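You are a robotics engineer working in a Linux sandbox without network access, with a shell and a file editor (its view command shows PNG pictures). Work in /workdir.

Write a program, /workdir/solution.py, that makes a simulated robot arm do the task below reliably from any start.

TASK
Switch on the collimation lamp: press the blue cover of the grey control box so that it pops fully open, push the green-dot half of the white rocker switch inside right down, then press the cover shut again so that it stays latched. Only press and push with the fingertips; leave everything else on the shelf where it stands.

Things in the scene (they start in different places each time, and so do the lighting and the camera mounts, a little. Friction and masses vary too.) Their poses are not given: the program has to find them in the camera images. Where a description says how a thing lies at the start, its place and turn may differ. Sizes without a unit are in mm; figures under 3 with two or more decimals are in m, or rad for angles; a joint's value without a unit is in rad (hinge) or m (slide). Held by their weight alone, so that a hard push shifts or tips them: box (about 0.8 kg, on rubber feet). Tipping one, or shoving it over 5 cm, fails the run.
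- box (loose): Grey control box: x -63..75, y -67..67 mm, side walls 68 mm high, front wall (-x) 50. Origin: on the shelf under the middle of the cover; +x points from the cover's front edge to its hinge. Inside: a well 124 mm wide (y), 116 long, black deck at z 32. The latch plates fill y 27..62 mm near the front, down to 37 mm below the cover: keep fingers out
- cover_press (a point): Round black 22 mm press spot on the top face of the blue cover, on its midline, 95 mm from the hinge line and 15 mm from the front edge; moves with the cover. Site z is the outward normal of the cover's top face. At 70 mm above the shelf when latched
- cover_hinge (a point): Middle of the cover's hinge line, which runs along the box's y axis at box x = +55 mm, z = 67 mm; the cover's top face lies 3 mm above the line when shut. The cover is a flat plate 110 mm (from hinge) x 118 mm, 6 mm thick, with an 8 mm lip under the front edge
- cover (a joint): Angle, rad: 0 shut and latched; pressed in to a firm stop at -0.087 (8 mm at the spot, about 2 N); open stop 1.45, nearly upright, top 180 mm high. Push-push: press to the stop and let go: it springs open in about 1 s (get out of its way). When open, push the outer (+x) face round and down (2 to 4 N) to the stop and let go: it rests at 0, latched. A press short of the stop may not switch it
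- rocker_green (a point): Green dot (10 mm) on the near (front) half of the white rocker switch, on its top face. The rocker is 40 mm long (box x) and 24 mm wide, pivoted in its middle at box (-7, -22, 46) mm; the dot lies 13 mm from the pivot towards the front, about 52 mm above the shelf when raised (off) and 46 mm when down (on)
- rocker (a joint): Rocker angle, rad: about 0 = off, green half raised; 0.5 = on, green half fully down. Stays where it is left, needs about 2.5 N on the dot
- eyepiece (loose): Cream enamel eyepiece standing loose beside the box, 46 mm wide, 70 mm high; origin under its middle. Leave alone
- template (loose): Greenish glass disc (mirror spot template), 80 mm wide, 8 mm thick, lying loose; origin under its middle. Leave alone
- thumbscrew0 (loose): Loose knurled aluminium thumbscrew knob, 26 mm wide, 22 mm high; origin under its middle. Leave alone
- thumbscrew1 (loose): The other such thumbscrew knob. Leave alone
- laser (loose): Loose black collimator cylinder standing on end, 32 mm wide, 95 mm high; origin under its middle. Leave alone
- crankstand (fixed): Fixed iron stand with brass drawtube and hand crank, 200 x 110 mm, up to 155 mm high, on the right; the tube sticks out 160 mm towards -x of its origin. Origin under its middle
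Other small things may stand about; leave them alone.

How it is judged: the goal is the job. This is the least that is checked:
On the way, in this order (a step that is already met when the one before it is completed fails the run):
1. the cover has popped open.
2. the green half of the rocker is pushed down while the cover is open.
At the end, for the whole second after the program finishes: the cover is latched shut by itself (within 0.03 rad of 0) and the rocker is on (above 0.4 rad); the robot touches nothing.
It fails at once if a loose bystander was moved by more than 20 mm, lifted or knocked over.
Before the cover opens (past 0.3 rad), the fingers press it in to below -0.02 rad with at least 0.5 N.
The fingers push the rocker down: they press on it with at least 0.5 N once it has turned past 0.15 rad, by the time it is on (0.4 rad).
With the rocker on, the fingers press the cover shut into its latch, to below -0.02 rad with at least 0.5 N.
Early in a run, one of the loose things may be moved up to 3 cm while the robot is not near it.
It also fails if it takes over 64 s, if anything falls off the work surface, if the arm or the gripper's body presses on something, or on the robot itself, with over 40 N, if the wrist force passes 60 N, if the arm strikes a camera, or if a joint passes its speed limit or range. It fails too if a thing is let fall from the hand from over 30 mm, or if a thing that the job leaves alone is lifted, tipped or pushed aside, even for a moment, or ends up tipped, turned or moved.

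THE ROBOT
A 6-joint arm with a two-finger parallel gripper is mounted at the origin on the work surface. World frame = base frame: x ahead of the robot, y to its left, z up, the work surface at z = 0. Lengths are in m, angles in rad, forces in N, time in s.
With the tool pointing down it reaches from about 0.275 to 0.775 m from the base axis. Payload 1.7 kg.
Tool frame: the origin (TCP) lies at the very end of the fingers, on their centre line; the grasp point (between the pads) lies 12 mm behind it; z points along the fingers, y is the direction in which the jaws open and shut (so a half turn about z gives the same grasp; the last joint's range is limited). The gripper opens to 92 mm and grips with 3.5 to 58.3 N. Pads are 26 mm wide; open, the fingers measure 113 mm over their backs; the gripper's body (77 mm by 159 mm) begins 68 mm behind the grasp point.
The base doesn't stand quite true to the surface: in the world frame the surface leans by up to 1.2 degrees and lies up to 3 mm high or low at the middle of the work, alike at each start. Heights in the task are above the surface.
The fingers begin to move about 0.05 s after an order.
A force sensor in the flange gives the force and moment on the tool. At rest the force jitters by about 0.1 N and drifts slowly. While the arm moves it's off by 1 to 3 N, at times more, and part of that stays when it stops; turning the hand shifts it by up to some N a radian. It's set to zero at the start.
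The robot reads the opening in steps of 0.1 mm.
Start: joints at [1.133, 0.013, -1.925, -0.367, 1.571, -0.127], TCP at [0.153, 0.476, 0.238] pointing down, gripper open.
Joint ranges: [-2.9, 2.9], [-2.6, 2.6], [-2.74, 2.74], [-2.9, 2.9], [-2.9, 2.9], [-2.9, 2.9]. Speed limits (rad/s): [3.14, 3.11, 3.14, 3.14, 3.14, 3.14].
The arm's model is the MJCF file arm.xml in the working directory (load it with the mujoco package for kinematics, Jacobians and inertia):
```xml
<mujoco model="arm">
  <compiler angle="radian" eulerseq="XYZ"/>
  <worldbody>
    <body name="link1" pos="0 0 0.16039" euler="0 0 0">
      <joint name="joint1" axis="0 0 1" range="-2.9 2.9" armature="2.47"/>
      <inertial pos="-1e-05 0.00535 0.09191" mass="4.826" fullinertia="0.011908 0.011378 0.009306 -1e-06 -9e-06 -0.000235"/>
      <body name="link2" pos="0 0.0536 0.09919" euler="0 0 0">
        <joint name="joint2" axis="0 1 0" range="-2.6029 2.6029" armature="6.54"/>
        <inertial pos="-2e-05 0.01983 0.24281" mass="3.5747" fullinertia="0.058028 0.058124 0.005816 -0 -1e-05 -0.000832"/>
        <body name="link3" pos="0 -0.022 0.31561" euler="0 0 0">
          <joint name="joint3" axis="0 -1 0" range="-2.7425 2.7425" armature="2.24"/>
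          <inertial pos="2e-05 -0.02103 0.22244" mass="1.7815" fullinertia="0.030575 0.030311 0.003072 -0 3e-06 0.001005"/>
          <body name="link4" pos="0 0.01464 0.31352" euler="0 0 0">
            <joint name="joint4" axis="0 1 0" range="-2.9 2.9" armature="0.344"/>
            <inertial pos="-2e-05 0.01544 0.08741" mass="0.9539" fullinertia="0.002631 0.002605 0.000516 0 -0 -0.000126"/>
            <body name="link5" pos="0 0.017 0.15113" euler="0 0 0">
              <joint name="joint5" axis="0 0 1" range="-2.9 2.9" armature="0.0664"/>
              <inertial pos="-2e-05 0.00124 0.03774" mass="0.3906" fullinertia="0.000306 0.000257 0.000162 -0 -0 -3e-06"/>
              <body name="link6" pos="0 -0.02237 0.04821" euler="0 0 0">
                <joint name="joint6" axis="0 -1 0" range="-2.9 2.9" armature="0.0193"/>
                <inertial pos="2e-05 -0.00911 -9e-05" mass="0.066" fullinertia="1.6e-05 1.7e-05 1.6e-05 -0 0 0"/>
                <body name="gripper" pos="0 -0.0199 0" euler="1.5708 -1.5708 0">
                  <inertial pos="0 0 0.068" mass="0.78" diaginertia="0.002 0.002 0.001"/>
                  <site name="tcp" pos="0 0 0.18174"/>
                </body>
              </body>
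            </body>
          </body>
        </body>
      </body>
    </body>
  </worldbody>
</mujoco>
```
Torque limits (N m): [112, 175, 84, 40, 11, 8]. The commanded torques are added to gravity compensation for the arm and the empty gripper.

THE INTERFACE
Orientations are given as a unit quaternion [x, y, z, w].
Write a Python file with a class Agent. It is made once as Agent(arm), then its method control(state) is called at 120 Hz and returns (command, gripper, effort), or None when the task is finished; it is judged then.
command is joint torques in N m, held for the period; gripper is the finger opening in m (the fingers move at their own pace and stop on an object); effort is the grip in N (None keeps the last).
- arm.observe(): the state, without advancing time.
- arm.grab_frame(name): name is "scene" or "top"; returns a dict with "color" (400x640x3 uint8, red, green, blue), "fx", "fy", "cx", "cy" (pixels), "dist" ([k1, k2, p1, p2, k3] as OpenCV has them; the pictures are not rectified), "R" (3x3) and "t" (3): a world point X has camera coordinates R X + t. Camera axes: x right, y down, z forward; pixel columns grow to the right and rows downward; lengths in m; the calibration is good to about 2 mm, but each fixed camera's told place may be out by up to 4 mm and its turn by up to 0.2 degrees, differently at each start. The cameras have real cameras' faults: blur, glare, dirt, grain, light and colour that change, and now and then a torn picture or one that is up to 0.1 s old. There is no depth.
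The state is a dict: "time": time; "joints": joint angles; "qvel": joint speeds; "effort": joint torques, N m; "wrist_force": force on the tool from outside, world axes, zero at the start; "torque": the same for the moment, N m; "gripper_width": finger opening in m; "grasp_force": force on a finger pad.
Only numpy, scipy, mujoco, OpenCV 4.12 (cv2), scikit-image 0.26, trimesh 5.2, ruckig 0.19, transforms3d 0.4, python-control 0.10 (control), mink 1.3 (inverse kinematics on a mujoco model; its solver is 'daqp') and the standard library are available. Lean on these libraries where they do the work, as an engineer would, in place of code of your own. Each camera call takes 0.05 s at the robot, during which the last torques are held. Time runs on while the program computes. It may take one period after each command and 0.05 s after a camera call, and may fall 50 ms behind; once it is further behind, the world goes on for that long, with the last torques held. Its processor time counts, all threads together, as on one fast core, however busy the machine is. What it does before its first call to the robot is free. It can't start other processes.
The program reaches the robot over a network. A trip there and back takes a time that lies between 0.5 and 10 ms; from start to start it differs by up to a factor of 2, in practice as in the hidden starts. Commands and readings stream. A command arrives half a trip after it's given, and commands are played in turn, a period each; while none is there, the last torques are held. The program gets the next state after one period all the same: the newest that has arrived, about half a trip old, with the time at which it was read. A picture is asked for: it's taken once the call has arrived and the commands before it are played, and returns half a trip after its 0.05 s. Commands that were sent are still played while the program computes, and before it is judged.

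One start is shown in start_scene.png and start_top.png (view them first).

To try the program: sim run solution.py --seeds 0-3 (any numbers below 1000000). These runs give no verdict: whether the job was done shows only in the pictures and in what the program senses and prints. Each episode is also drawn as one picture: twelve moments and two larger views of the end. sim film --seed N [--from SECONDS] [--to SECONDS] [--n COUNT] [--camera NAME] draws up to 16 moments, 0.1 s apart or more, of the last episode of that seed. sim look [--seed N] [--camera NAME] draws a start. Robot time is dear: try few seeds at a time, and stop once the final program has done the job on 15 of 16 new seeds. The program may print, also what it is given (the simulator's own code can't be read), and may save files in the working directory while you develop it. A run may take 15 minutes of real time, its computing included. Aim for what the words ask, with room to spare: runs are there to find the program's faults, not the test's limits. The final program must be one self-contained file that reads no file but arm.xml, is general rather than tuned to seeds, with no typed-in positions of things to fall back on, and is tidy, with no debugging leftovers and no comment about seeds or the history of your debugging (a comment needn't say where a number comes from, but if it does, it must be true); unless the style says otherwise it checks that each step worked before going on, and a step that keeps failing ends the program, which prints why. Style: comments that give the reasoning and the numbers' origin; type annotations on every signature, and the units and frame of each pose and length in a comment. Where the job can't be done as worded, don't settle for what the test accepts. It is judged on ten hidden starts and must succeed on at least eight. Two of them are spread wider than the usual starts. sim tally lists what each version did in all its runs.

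View /workdir/start_scene.png

View /workdir/start_top.png

```bash
cd /workdir; ls -la; sim --help; cat arm.xml | head -5; nproc; python -V
```

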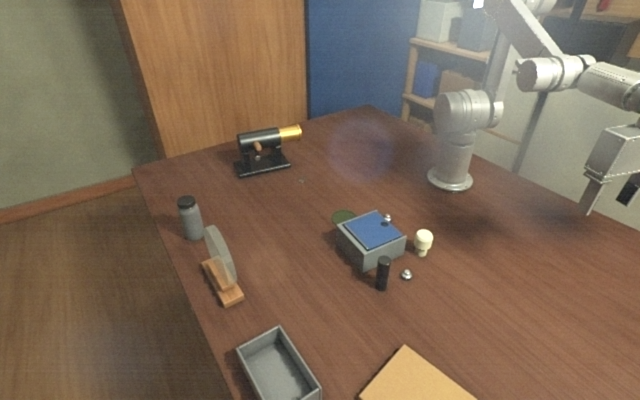

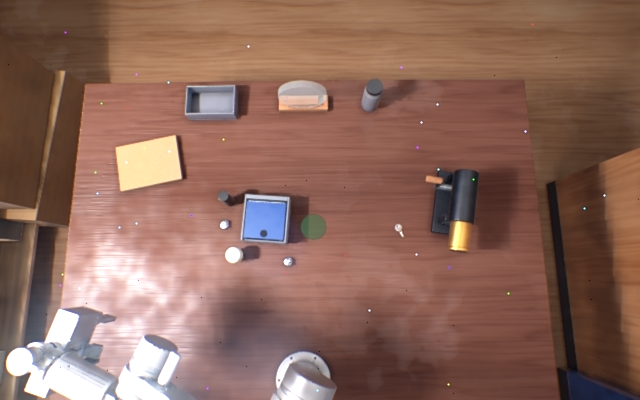

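```text
total 596
drwxr-xr-x  3 agent agent   4096 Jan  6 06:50 .
drwxr-xr-x 23 root  root    4096 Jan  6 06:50 ..
-rw-r--r--  1 agent agent   2080 Jan  1  1970 arm.xml
drwxr-xr-x  2 agent agent   4096 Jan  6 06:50 pics
-rw-r--r--  1 agent agent 323764 Jan  1  1970 start_scene.png
-rw-r--r--  1 agent agent 262813 Jan  1  1970 start_top.png
usage: sim [-h] {run,look,film,tally} ...

positional arguments:
  {run,look,film,tally}

options:
  -h, --help            show this help message and exit
<mujoco model="arm">
  <compiler angle="radian" eulerseq="XYZ"/>
  <worldbody>
    <body name="link1" pos="0 0 0.16039" euler="0 0 0">
      <joint name="joint1" axis="0 0 1" range="-2.9 2.9" armature="2.47"/>
4
Python 3.13.15
```

```bash
cd /workdir; for c in run look film tally; do sim $c --help; done; ls pics; sim look --seed 1; sim look --seed 2; ls pics
```

```text
usage: sim run [-h] [--seeds SEEDS] [--film] program

positional arguments:
  program

options:
  -h, --help     show this help message and exit
  --seeds SEEDS
  --film
usage: sim look [-h] [--seed SEED] [--camera CAMERA]

options:
  -h, --help       show this help message and exit
  --seed SEED
  --camera CAMERA
usage: sim film [-h] [--seed SEED] [--from START] [--to STOP] [--n N]
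                [--camera CAMERA]

options:
  -h, --help       show this help message and exit
  --seed SEED
  --from START
  --to STOP
  --n N
  --camera CAMERA
usage: sim tally [-h] [program]

positional arguments:
  program

options:
  -h, --help  show this help message and exit
picture: /workdir/pics/look_1.png
picture: /workdir/pics/look_2.png
look_1.png
look_2.png
```

View /workdir/pics/look_1.png

View /workdir/pics/look_2.png

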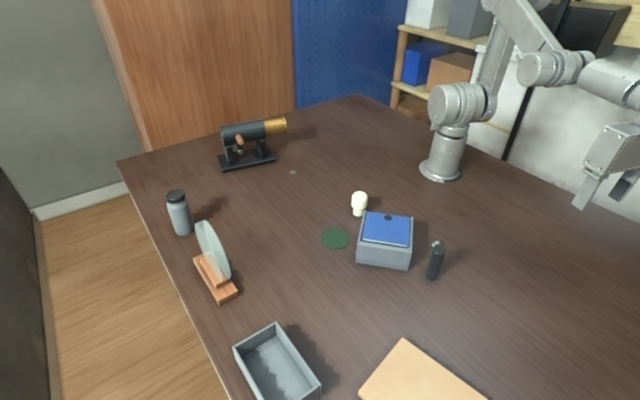

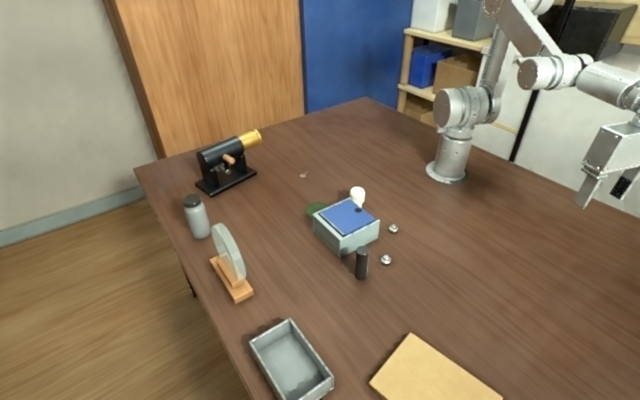

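```bash
cd /workdir; mkdir -p dev/data; cat > dev/capture.py <<'E'
import numpy as np, pickle, time, os
class Agent:
    def __init__(s, arm):
        s.arm=arm; s.q0=np.array(arm.observe()['joints']); s.n=0; s.fr=[]; s.st=[]
    def control(s, st):
        s.n+=1; s.st.append(st)
        if s.n%6==0 and len(s.fr)<8:
            nm=['top','scene'][len(s.fr)%2]; f=s.arm.grab_frame(nm); f['name']=nm; f['time']=st['time']; s.fr.append(f)
        if s.n>52:
            k=len(os.listdir('/workdir/dev/data'))
            pickle.dump((s.fr,s.st),open(f'/workdir/dev/data/cap_{time.time_ns()}_{os.getpid()}.pkl','wb'))
            print(st); print({k:v for k,v in s.fr[0].items() if k!='color'});print({k:v for k,v in s.fr[1].items() if k!='color'})
            return None
        return np.array([100,100,60,10,3,1.])*(s.q0-st['joints'])-np.array([10,10,6,1,.2,.05])*st['qvel'],0.09,None
E
time sim run dev/capture.py --seeds 0-1; ls dev/data pics
```

```text
seed 0: ran (2.14 s)
  peaks (forces smoothed over 0.04 s; joint_speed as a share of its limit): {'wrist_N': 0.02, 'joint_speed': 0.0}
  printed:
    {'time': 0.8417, 'joints': array([ 1.13321528,  0.0132982 , -1.92602206, -0.36721607,  1.57080752,
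           -0.12679741]), 'qvel': array([ 2.13542224e-04, -1.95318606e-05, -7.52197784e-04, -7.32167823e-04,
            4.80362036e-04,  9.70059304e-05]), 'effort': array([-2.52384657e-01, -1.34680907e+01,  1.30781923e+01, -3.22052023e+00,
           -4.14149274e-02,  1.16327427e-02]), 'wrist_force': array([ 0.06612943, -0.03529637, -0.1307913 ]), 'torque': array([ 0.00462104,  0.00347116, -0.00637133]), 'grasp_force': 0.0, 'gripper_width': 0.089964}
    {'fx': 391.42, 'fy': 390.97, 'cx': 319.06, 'cy': 198.53, 'dist': array([-0.05472,  0.0615 ,  0.0004 ,  0.00075, -0.02051]), 'R': array([[-0.02505363, -0.9995775 , -0.01473525],
           [-0.98258971,  0.02733684, -0.18376659],
           [ 0.18409176,  0.00987469, -0.98285946]]), 't': array([-0.05752232,  0.52765173,  1.11574203]), 'name': 'top', 'time': 0.0417}
    {'fx': 355.35555555555555, 'fy': 355.35555555555555, 'cx': 319.5, 'cy': 199.5, 'dist': array([-0.05,  0.06,  0.  ,  0.  ,  0.  ]), 'R': array([[-0.8256962 ,  0.56343515,  0.02768791],
           [ 0.33343747,  0.52705497, -0.78168569],
           [-0.45502224, -0.63620271, -0.62305768]]), 't': array([ 0.44955285, -0.09239049,  1.30801714]), 'name': 'scene', 'time': 0.1417}
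seed 1: ran (2.14 s)
  peaks (forces smoothed over 0.04 s; joint_speed as a share of its limit): {'wrist_N': 0.02, 'joint_speed': 0.0}
  printed:
    {'time': 0.8417, 'joints': array([ 1.13320452,  0.01328796, -1.92602486, -0.36720833,  1.5708058 ,
           -0.12679921]), 'qvel': array([ 0.00012211,  0.00045313, -0.00011633,  0.00020586,  0.0002429 ,
           -0.00052311]), 'effort': array([ -0.22458411, -13.47741031,  13.13225771,  -3.1731864 ,
            -0.03923149,   0.02277508]), 'wrist_force': array([ 0.14096946, -0.01323462,  0.14052252]), 'torque': array([ 0.00291303,  0.00040278, -0.00306052]), 'grasp_force': 0.0, 'gripper_width': 0.089964}
    {'fx': 391.42, 'fy': 390.97, 'cx': 319.06, 'cy': 198.53, 'dist': array([-0.05472,  0.0615 ,  0.0004 ,  0.00075, -0.02051]), 'R': array([[-0.04124737, -0.99893802, -0.02053022],
           [-0.98055352,  0.04441697, -0.19115944],
           [ 0.19186832,  0.01224615, -0.98134427]]), 't': array([-0.03613447,  0.5268517 ,  1.13699029]), 'name': 'top', 'time': 0.0417}
    {'fx': 355.35555555555555, 'fy': 355.35555555555555, 'cx': 319.5, 'cy': 199.5, 'dist': array([-0.05,  0.06,  0.  ,  0.  ,  0.  ]), 'R': array([[-0.8118976 ,  0.58319701,  0.02652436],
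           [ 0.34188518,  0.51180104, -0.78814607],
           [-0.47321962, -0.63082561, -0.61491645]]), 't': array([ 0.43884893, -0.10494628,  1.2812888 ]), 'name': 'scene', 'time': 0.1417}
seed 0 drawn, picture: /workdir/pics/film_2_0.png
seed 1 drawn, picture: /workdir/pics/film_2_1.png
2 run
dev/data:
cap_1799218263010505724_1097.pkl
cap_1799218263652101313_1098.pkl

pics:
film_2_0.png
film_2_1.png
look_1.png
look_2.png

real	0m4.961s
user	0m0.026s
sys	0m0.004s
```

```bash
cd /workdir; sim run dev/capture.py --seeds 2-11 | grep seed | grep ran; cat > dev/mont.py <<'E'
import pickle,glob,cv2,numpy as np
rows=[]
for p in sorted(glob.glob('data/cap*')):
    fr,st=pickle.load(open(p,'rb'))
    t=[]
    for f in fr[:2]:
        im=f['color'].astype(float)
        X=np.array([.5,.05,.05]); u=f['R']@X+f['t']; u=(int(u[0]/u[2]*f['fx']+f['cx']),int(u[1]/u[2]*f['fy']+f['cy']))
        c=f['color'][u[1]-60:u[1]+60,u[0]-80:u[0]+80]
        t.append(cv2.resize(c,None,fx=3,fy=3,interpolation=cv2.INTER_CUBIC))
    rows.append(np.hstack(t))
for k in range(2):
    r=rows[6*k:6*k+6]
    cv2.imwrite(f'm{k}.png',np.vstack([np.hstack(r[i:i+2]) for i in range(0,6,2)])[...,::-1])
E
cd dev; python mont.py
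```

View /workdir/dev/m0.png

View /workdir/dev/m1.png

View /workdir/pics/film_2_0.png

```text
seed 2: ran (2.14 s)
seed 3: ran (2.15 s)
seed 4: ran (2.14 s)
seed 5: ran (2.14 s)
seed 6: ran (2.14 s)
seed 7: ran (2.14 s)
seed 8: ran (2.15 s)
seed 9: ran (2.14 s)
seed 10: ran (2.14 s)
seed 11: ran (2.14 s)
```

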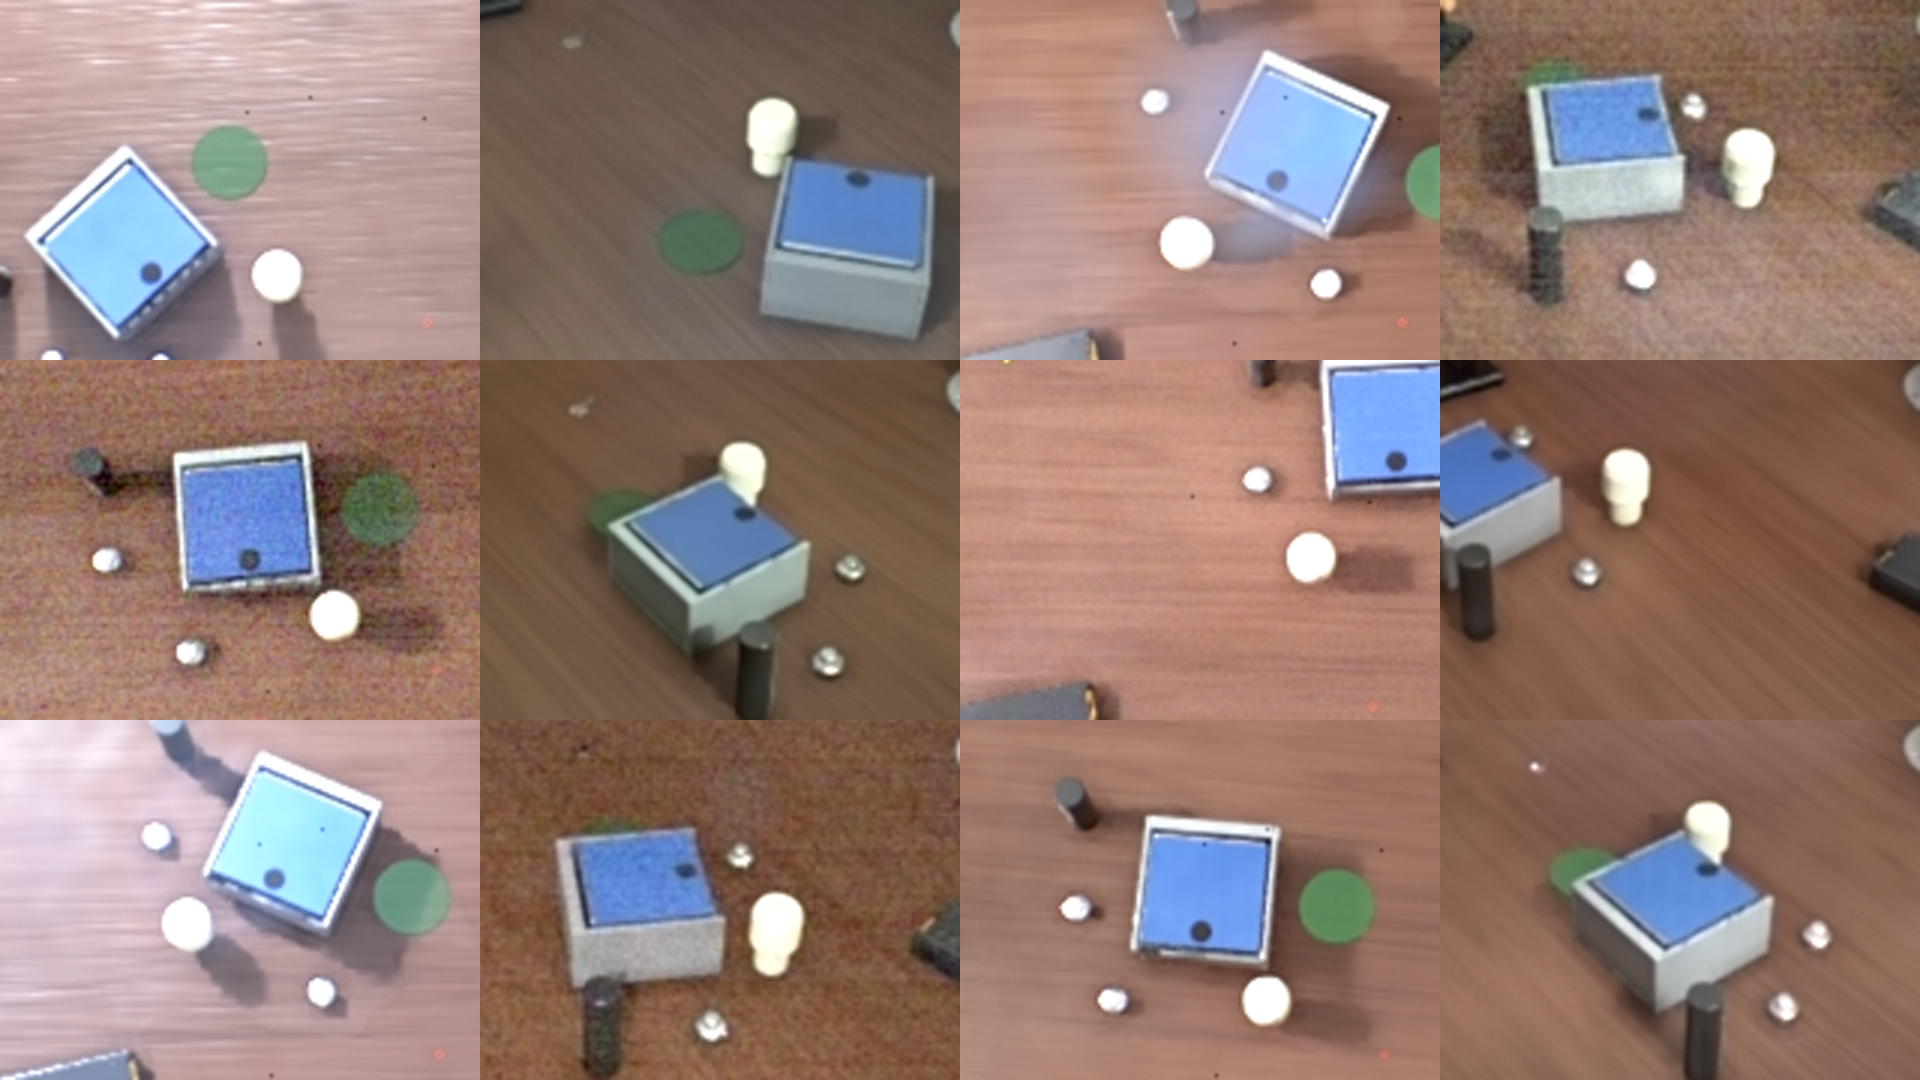

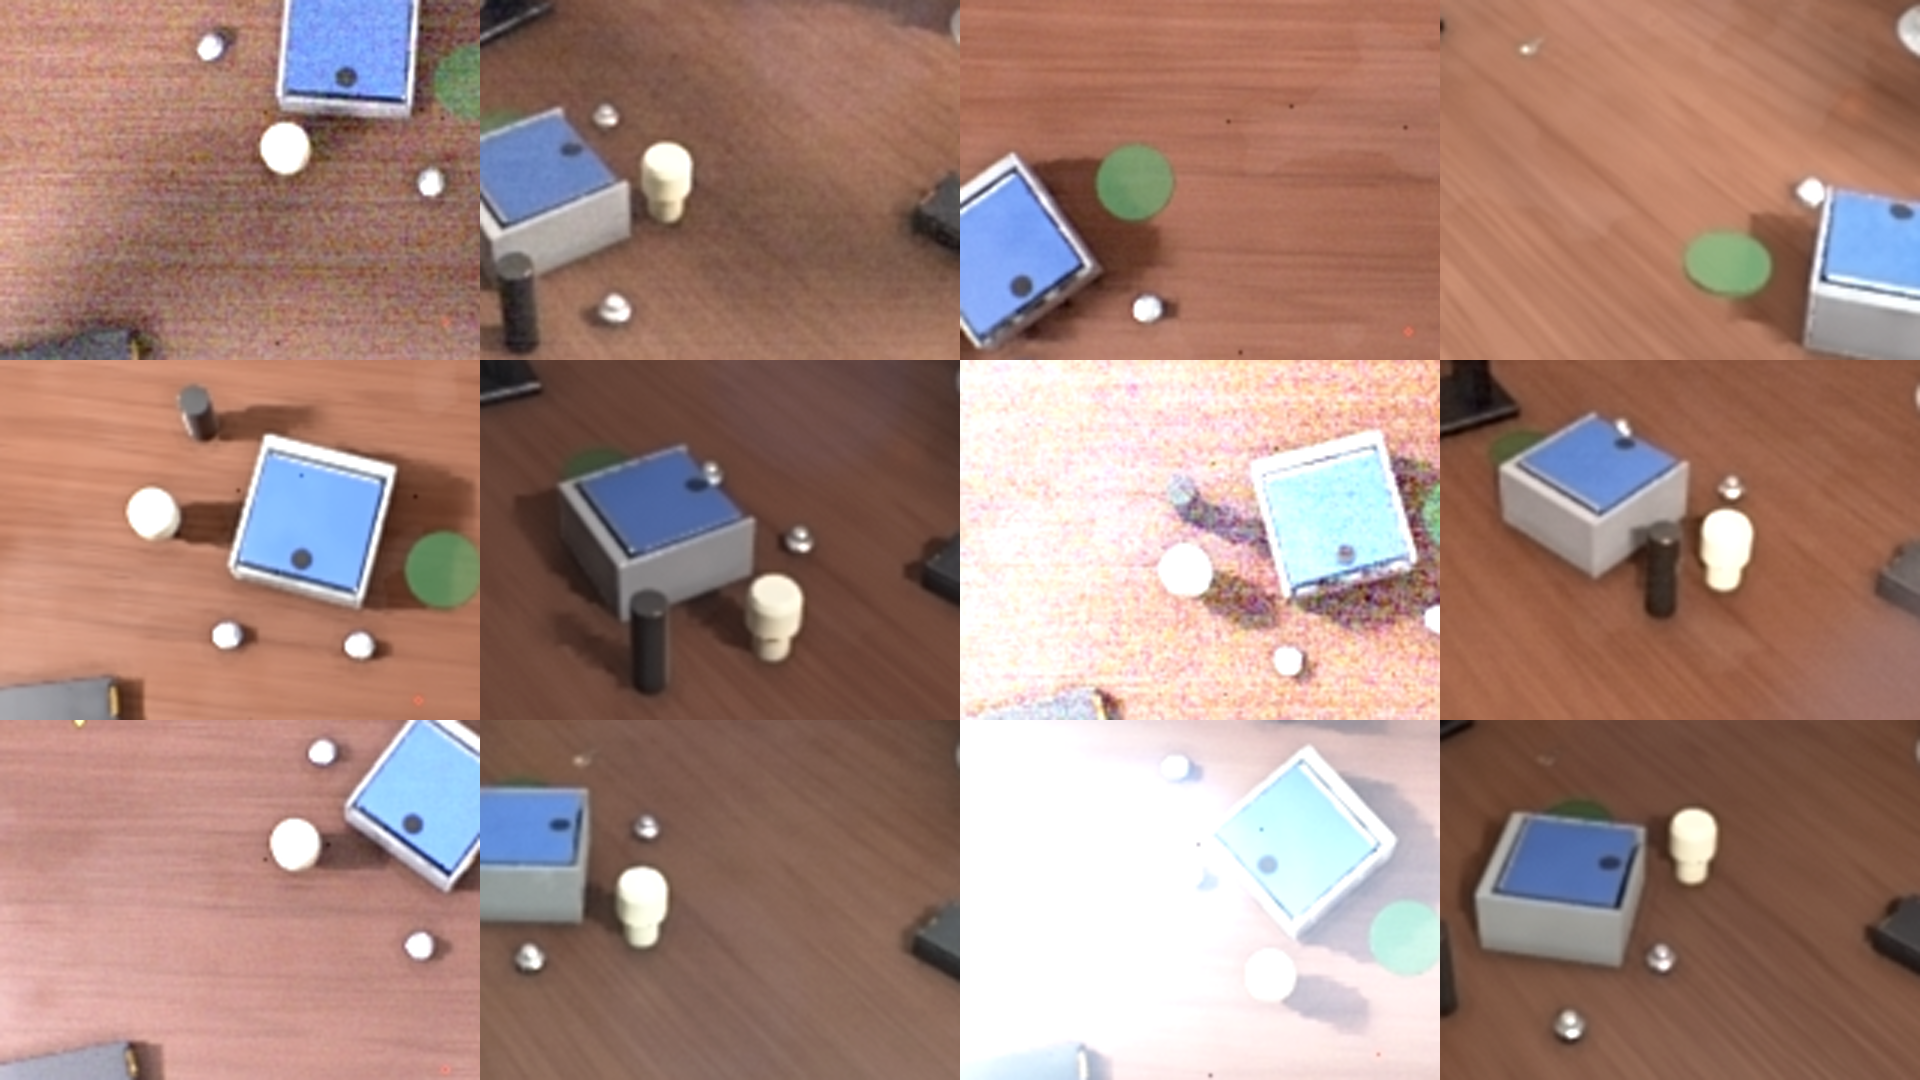

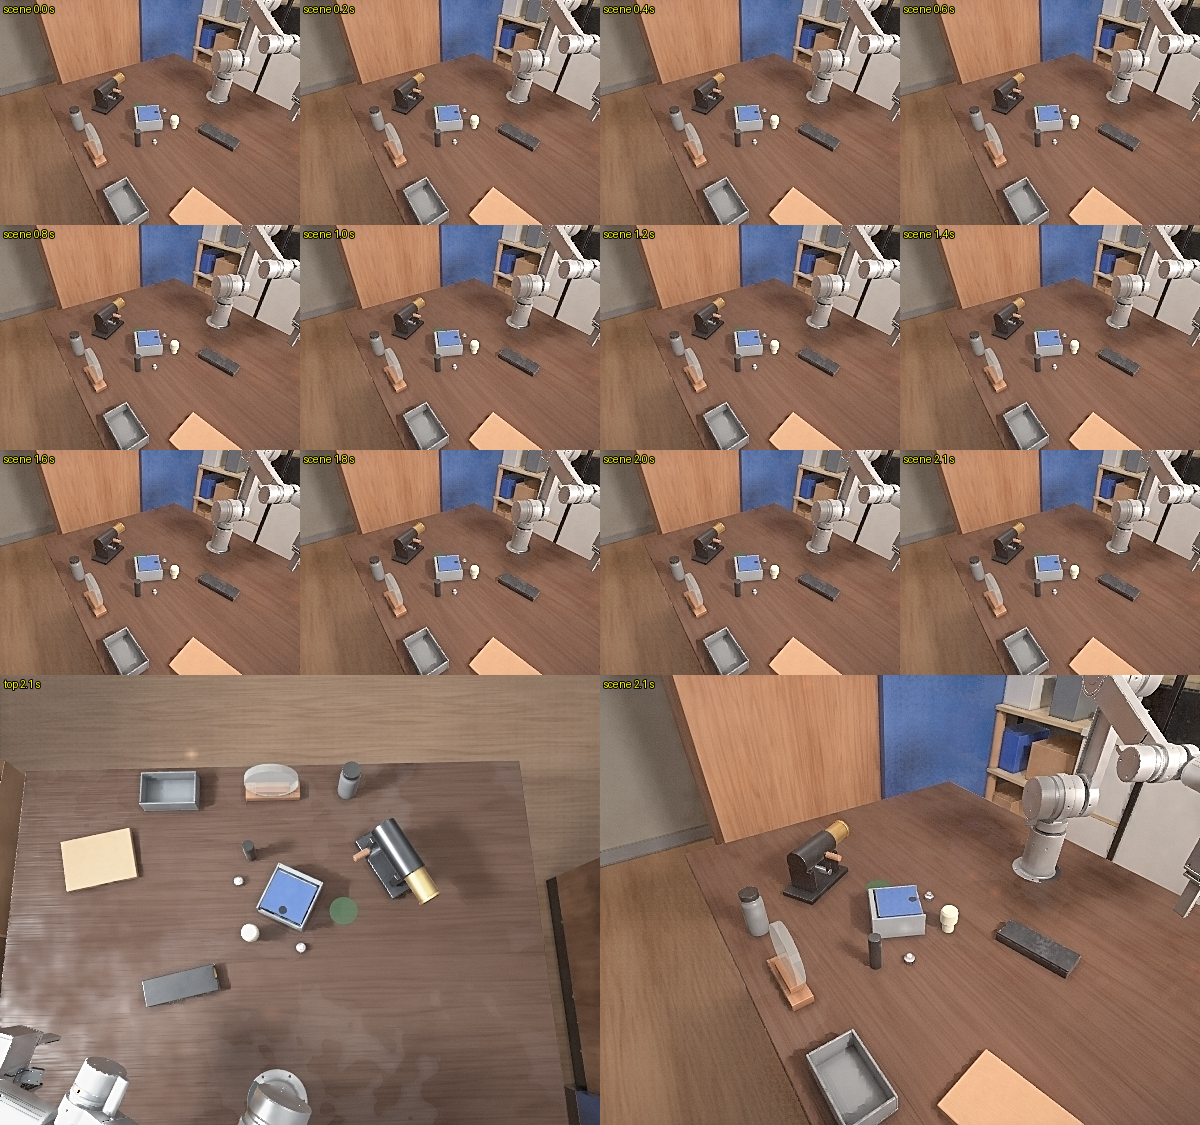

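```bash
cd /workdir/dev; cat > kin.py <<'E'
import mujoco,numpy as np,mink,time
np.set_printoptions(precision=3,suppress=True)
m=mujoco.MjModel.from_xml_path('../arm.xml');d=mujoco.MjData(m)
d.qpos[:]=[1.133, 0.013, -1.925, -0.367, 1.571, -0.127];mujoco.mj_forward(m,d)
print(d.site_xpos,d.site_xmat.reshape(3,3));print(d.xpos)
M=np.zeros((6,6));mujoco.mj_fullM(m,M,d.qM) if hasattr(d,'qM') else mujoco.mj_fullM(m,d,M);print(M);print(mujoco.__version__)
import inspect;print(inspect.signature(mink.solve_ik),inspect.signature(mink.FrameTask))
E
python kin.py; cd ..; sim look --seed 1 --camera x
cd dev; cat > rect.py <<'E'
import pickle,glob,cv2,numpy as np
def proj(f,P):
    return cv2.projectPoints(P.reshape(-1,3),cv2.Rodrigues(f['R'])[0],f['t'],np.array([[f['fx'],0,f['cx']],[0,f['fy'],f['cy']],[0,0,1]]),f['dist'])[0].reshape(P.shape[:-1]+(2,)).astype(np.float32)
X,Y=np.meshgrid(np.arange(.9,.1,-.004),np.arange(.55,-.55,-.004),indexing='ij');P=np.dstack([X,Y,X*0+.07])
T=[]
for p in sorted(glob.glob('data/cap*')):
    fr,st=pickle.load(open(p,'rb'))
    for k in range(2):
        im=np.median([f['color'] for f in fr[k::2]],0).astype(np.float32)
        r=cv2.remap(im,proj(fr[k],P),None,cv2.INTER_LINEAR)
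        b=r[...,2]-r[...,0]
        T.append(np.clip(128+b,0,255).astype(np.uint8))
cv2.imwrite('m0.png',np.vstack([np.hstack(T[i:i+6]) for i in range(0,24,6)]))
E
python rect.py
```

View /workdir/dev/m0.png

```text
[[0.153 0.476 0.239]] [[ 0.306  0.952 -0.   ]
 [ 0.952 -0.306 -0.   ]
 [-0.    -0.    -1.   ]]
[[ 0.     0.     0.   ]
 [ 0.     0.     0.16 ]
 [-0.049  0.023  0.26 ]
 [-0.027  0.017  0.575]
 [ 0.084  0.288  0.463]
 [ 0.133  0.432  0.463]
 [ 0.153  0.476  0.44 ]
 [ 0.153  0.476  0.42 ]]
Traceback (most recent call last):
  File "/workdir/dev/kin.py", line 6, in <module>
    M=np.zeros((6,6));mujoco.mj_fullM(m,M,d.qM) if hasattr(d,'qM') else mujoco.mj_fullM(m,d,M);print(M);print(mujoco.__version__)
                      ~~~~~~~~~~~~~~~^^^^^^^^^^
TypeError: mj_fullM(): incompatible function arguments. The following argument types are supported:
    1. (m: mujoco._structs.MjModel, d: mujoco._structs.MjData, dst: typing.Annotated[numpy.typing.NDArray[numpy.float64], "[m, n]", "flags.writeable", "flags.c_contiguous"]) -> None

Invoked with: <mujoco._structs.MjModel object at 0x7f1a9a3ae6b0>, array([[0., 0., 0., 0., 0., 0.],
       [0., 0., 0., 0., 0., 0.],
       [0., 0., 0., 0., 0., 0.],
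       [0., 0., 0., 0., 0., 0.],
       [0., 0., 0., 0., 0., 0.],
       [0., 0., 0., 0., 0., 0.]]), array([ 3.065,  7.528, -0.092,  2.853, -0.469, -0.022,  0.413, -0.175,
        0.148,  0.006,  0.078, -0.   ,  0.   , -0.   ,  0.043,  0.02 ,
        0.   ,  0.   , -0.   ,  0.   , -0.001])
refused: cameras: scene, top
```

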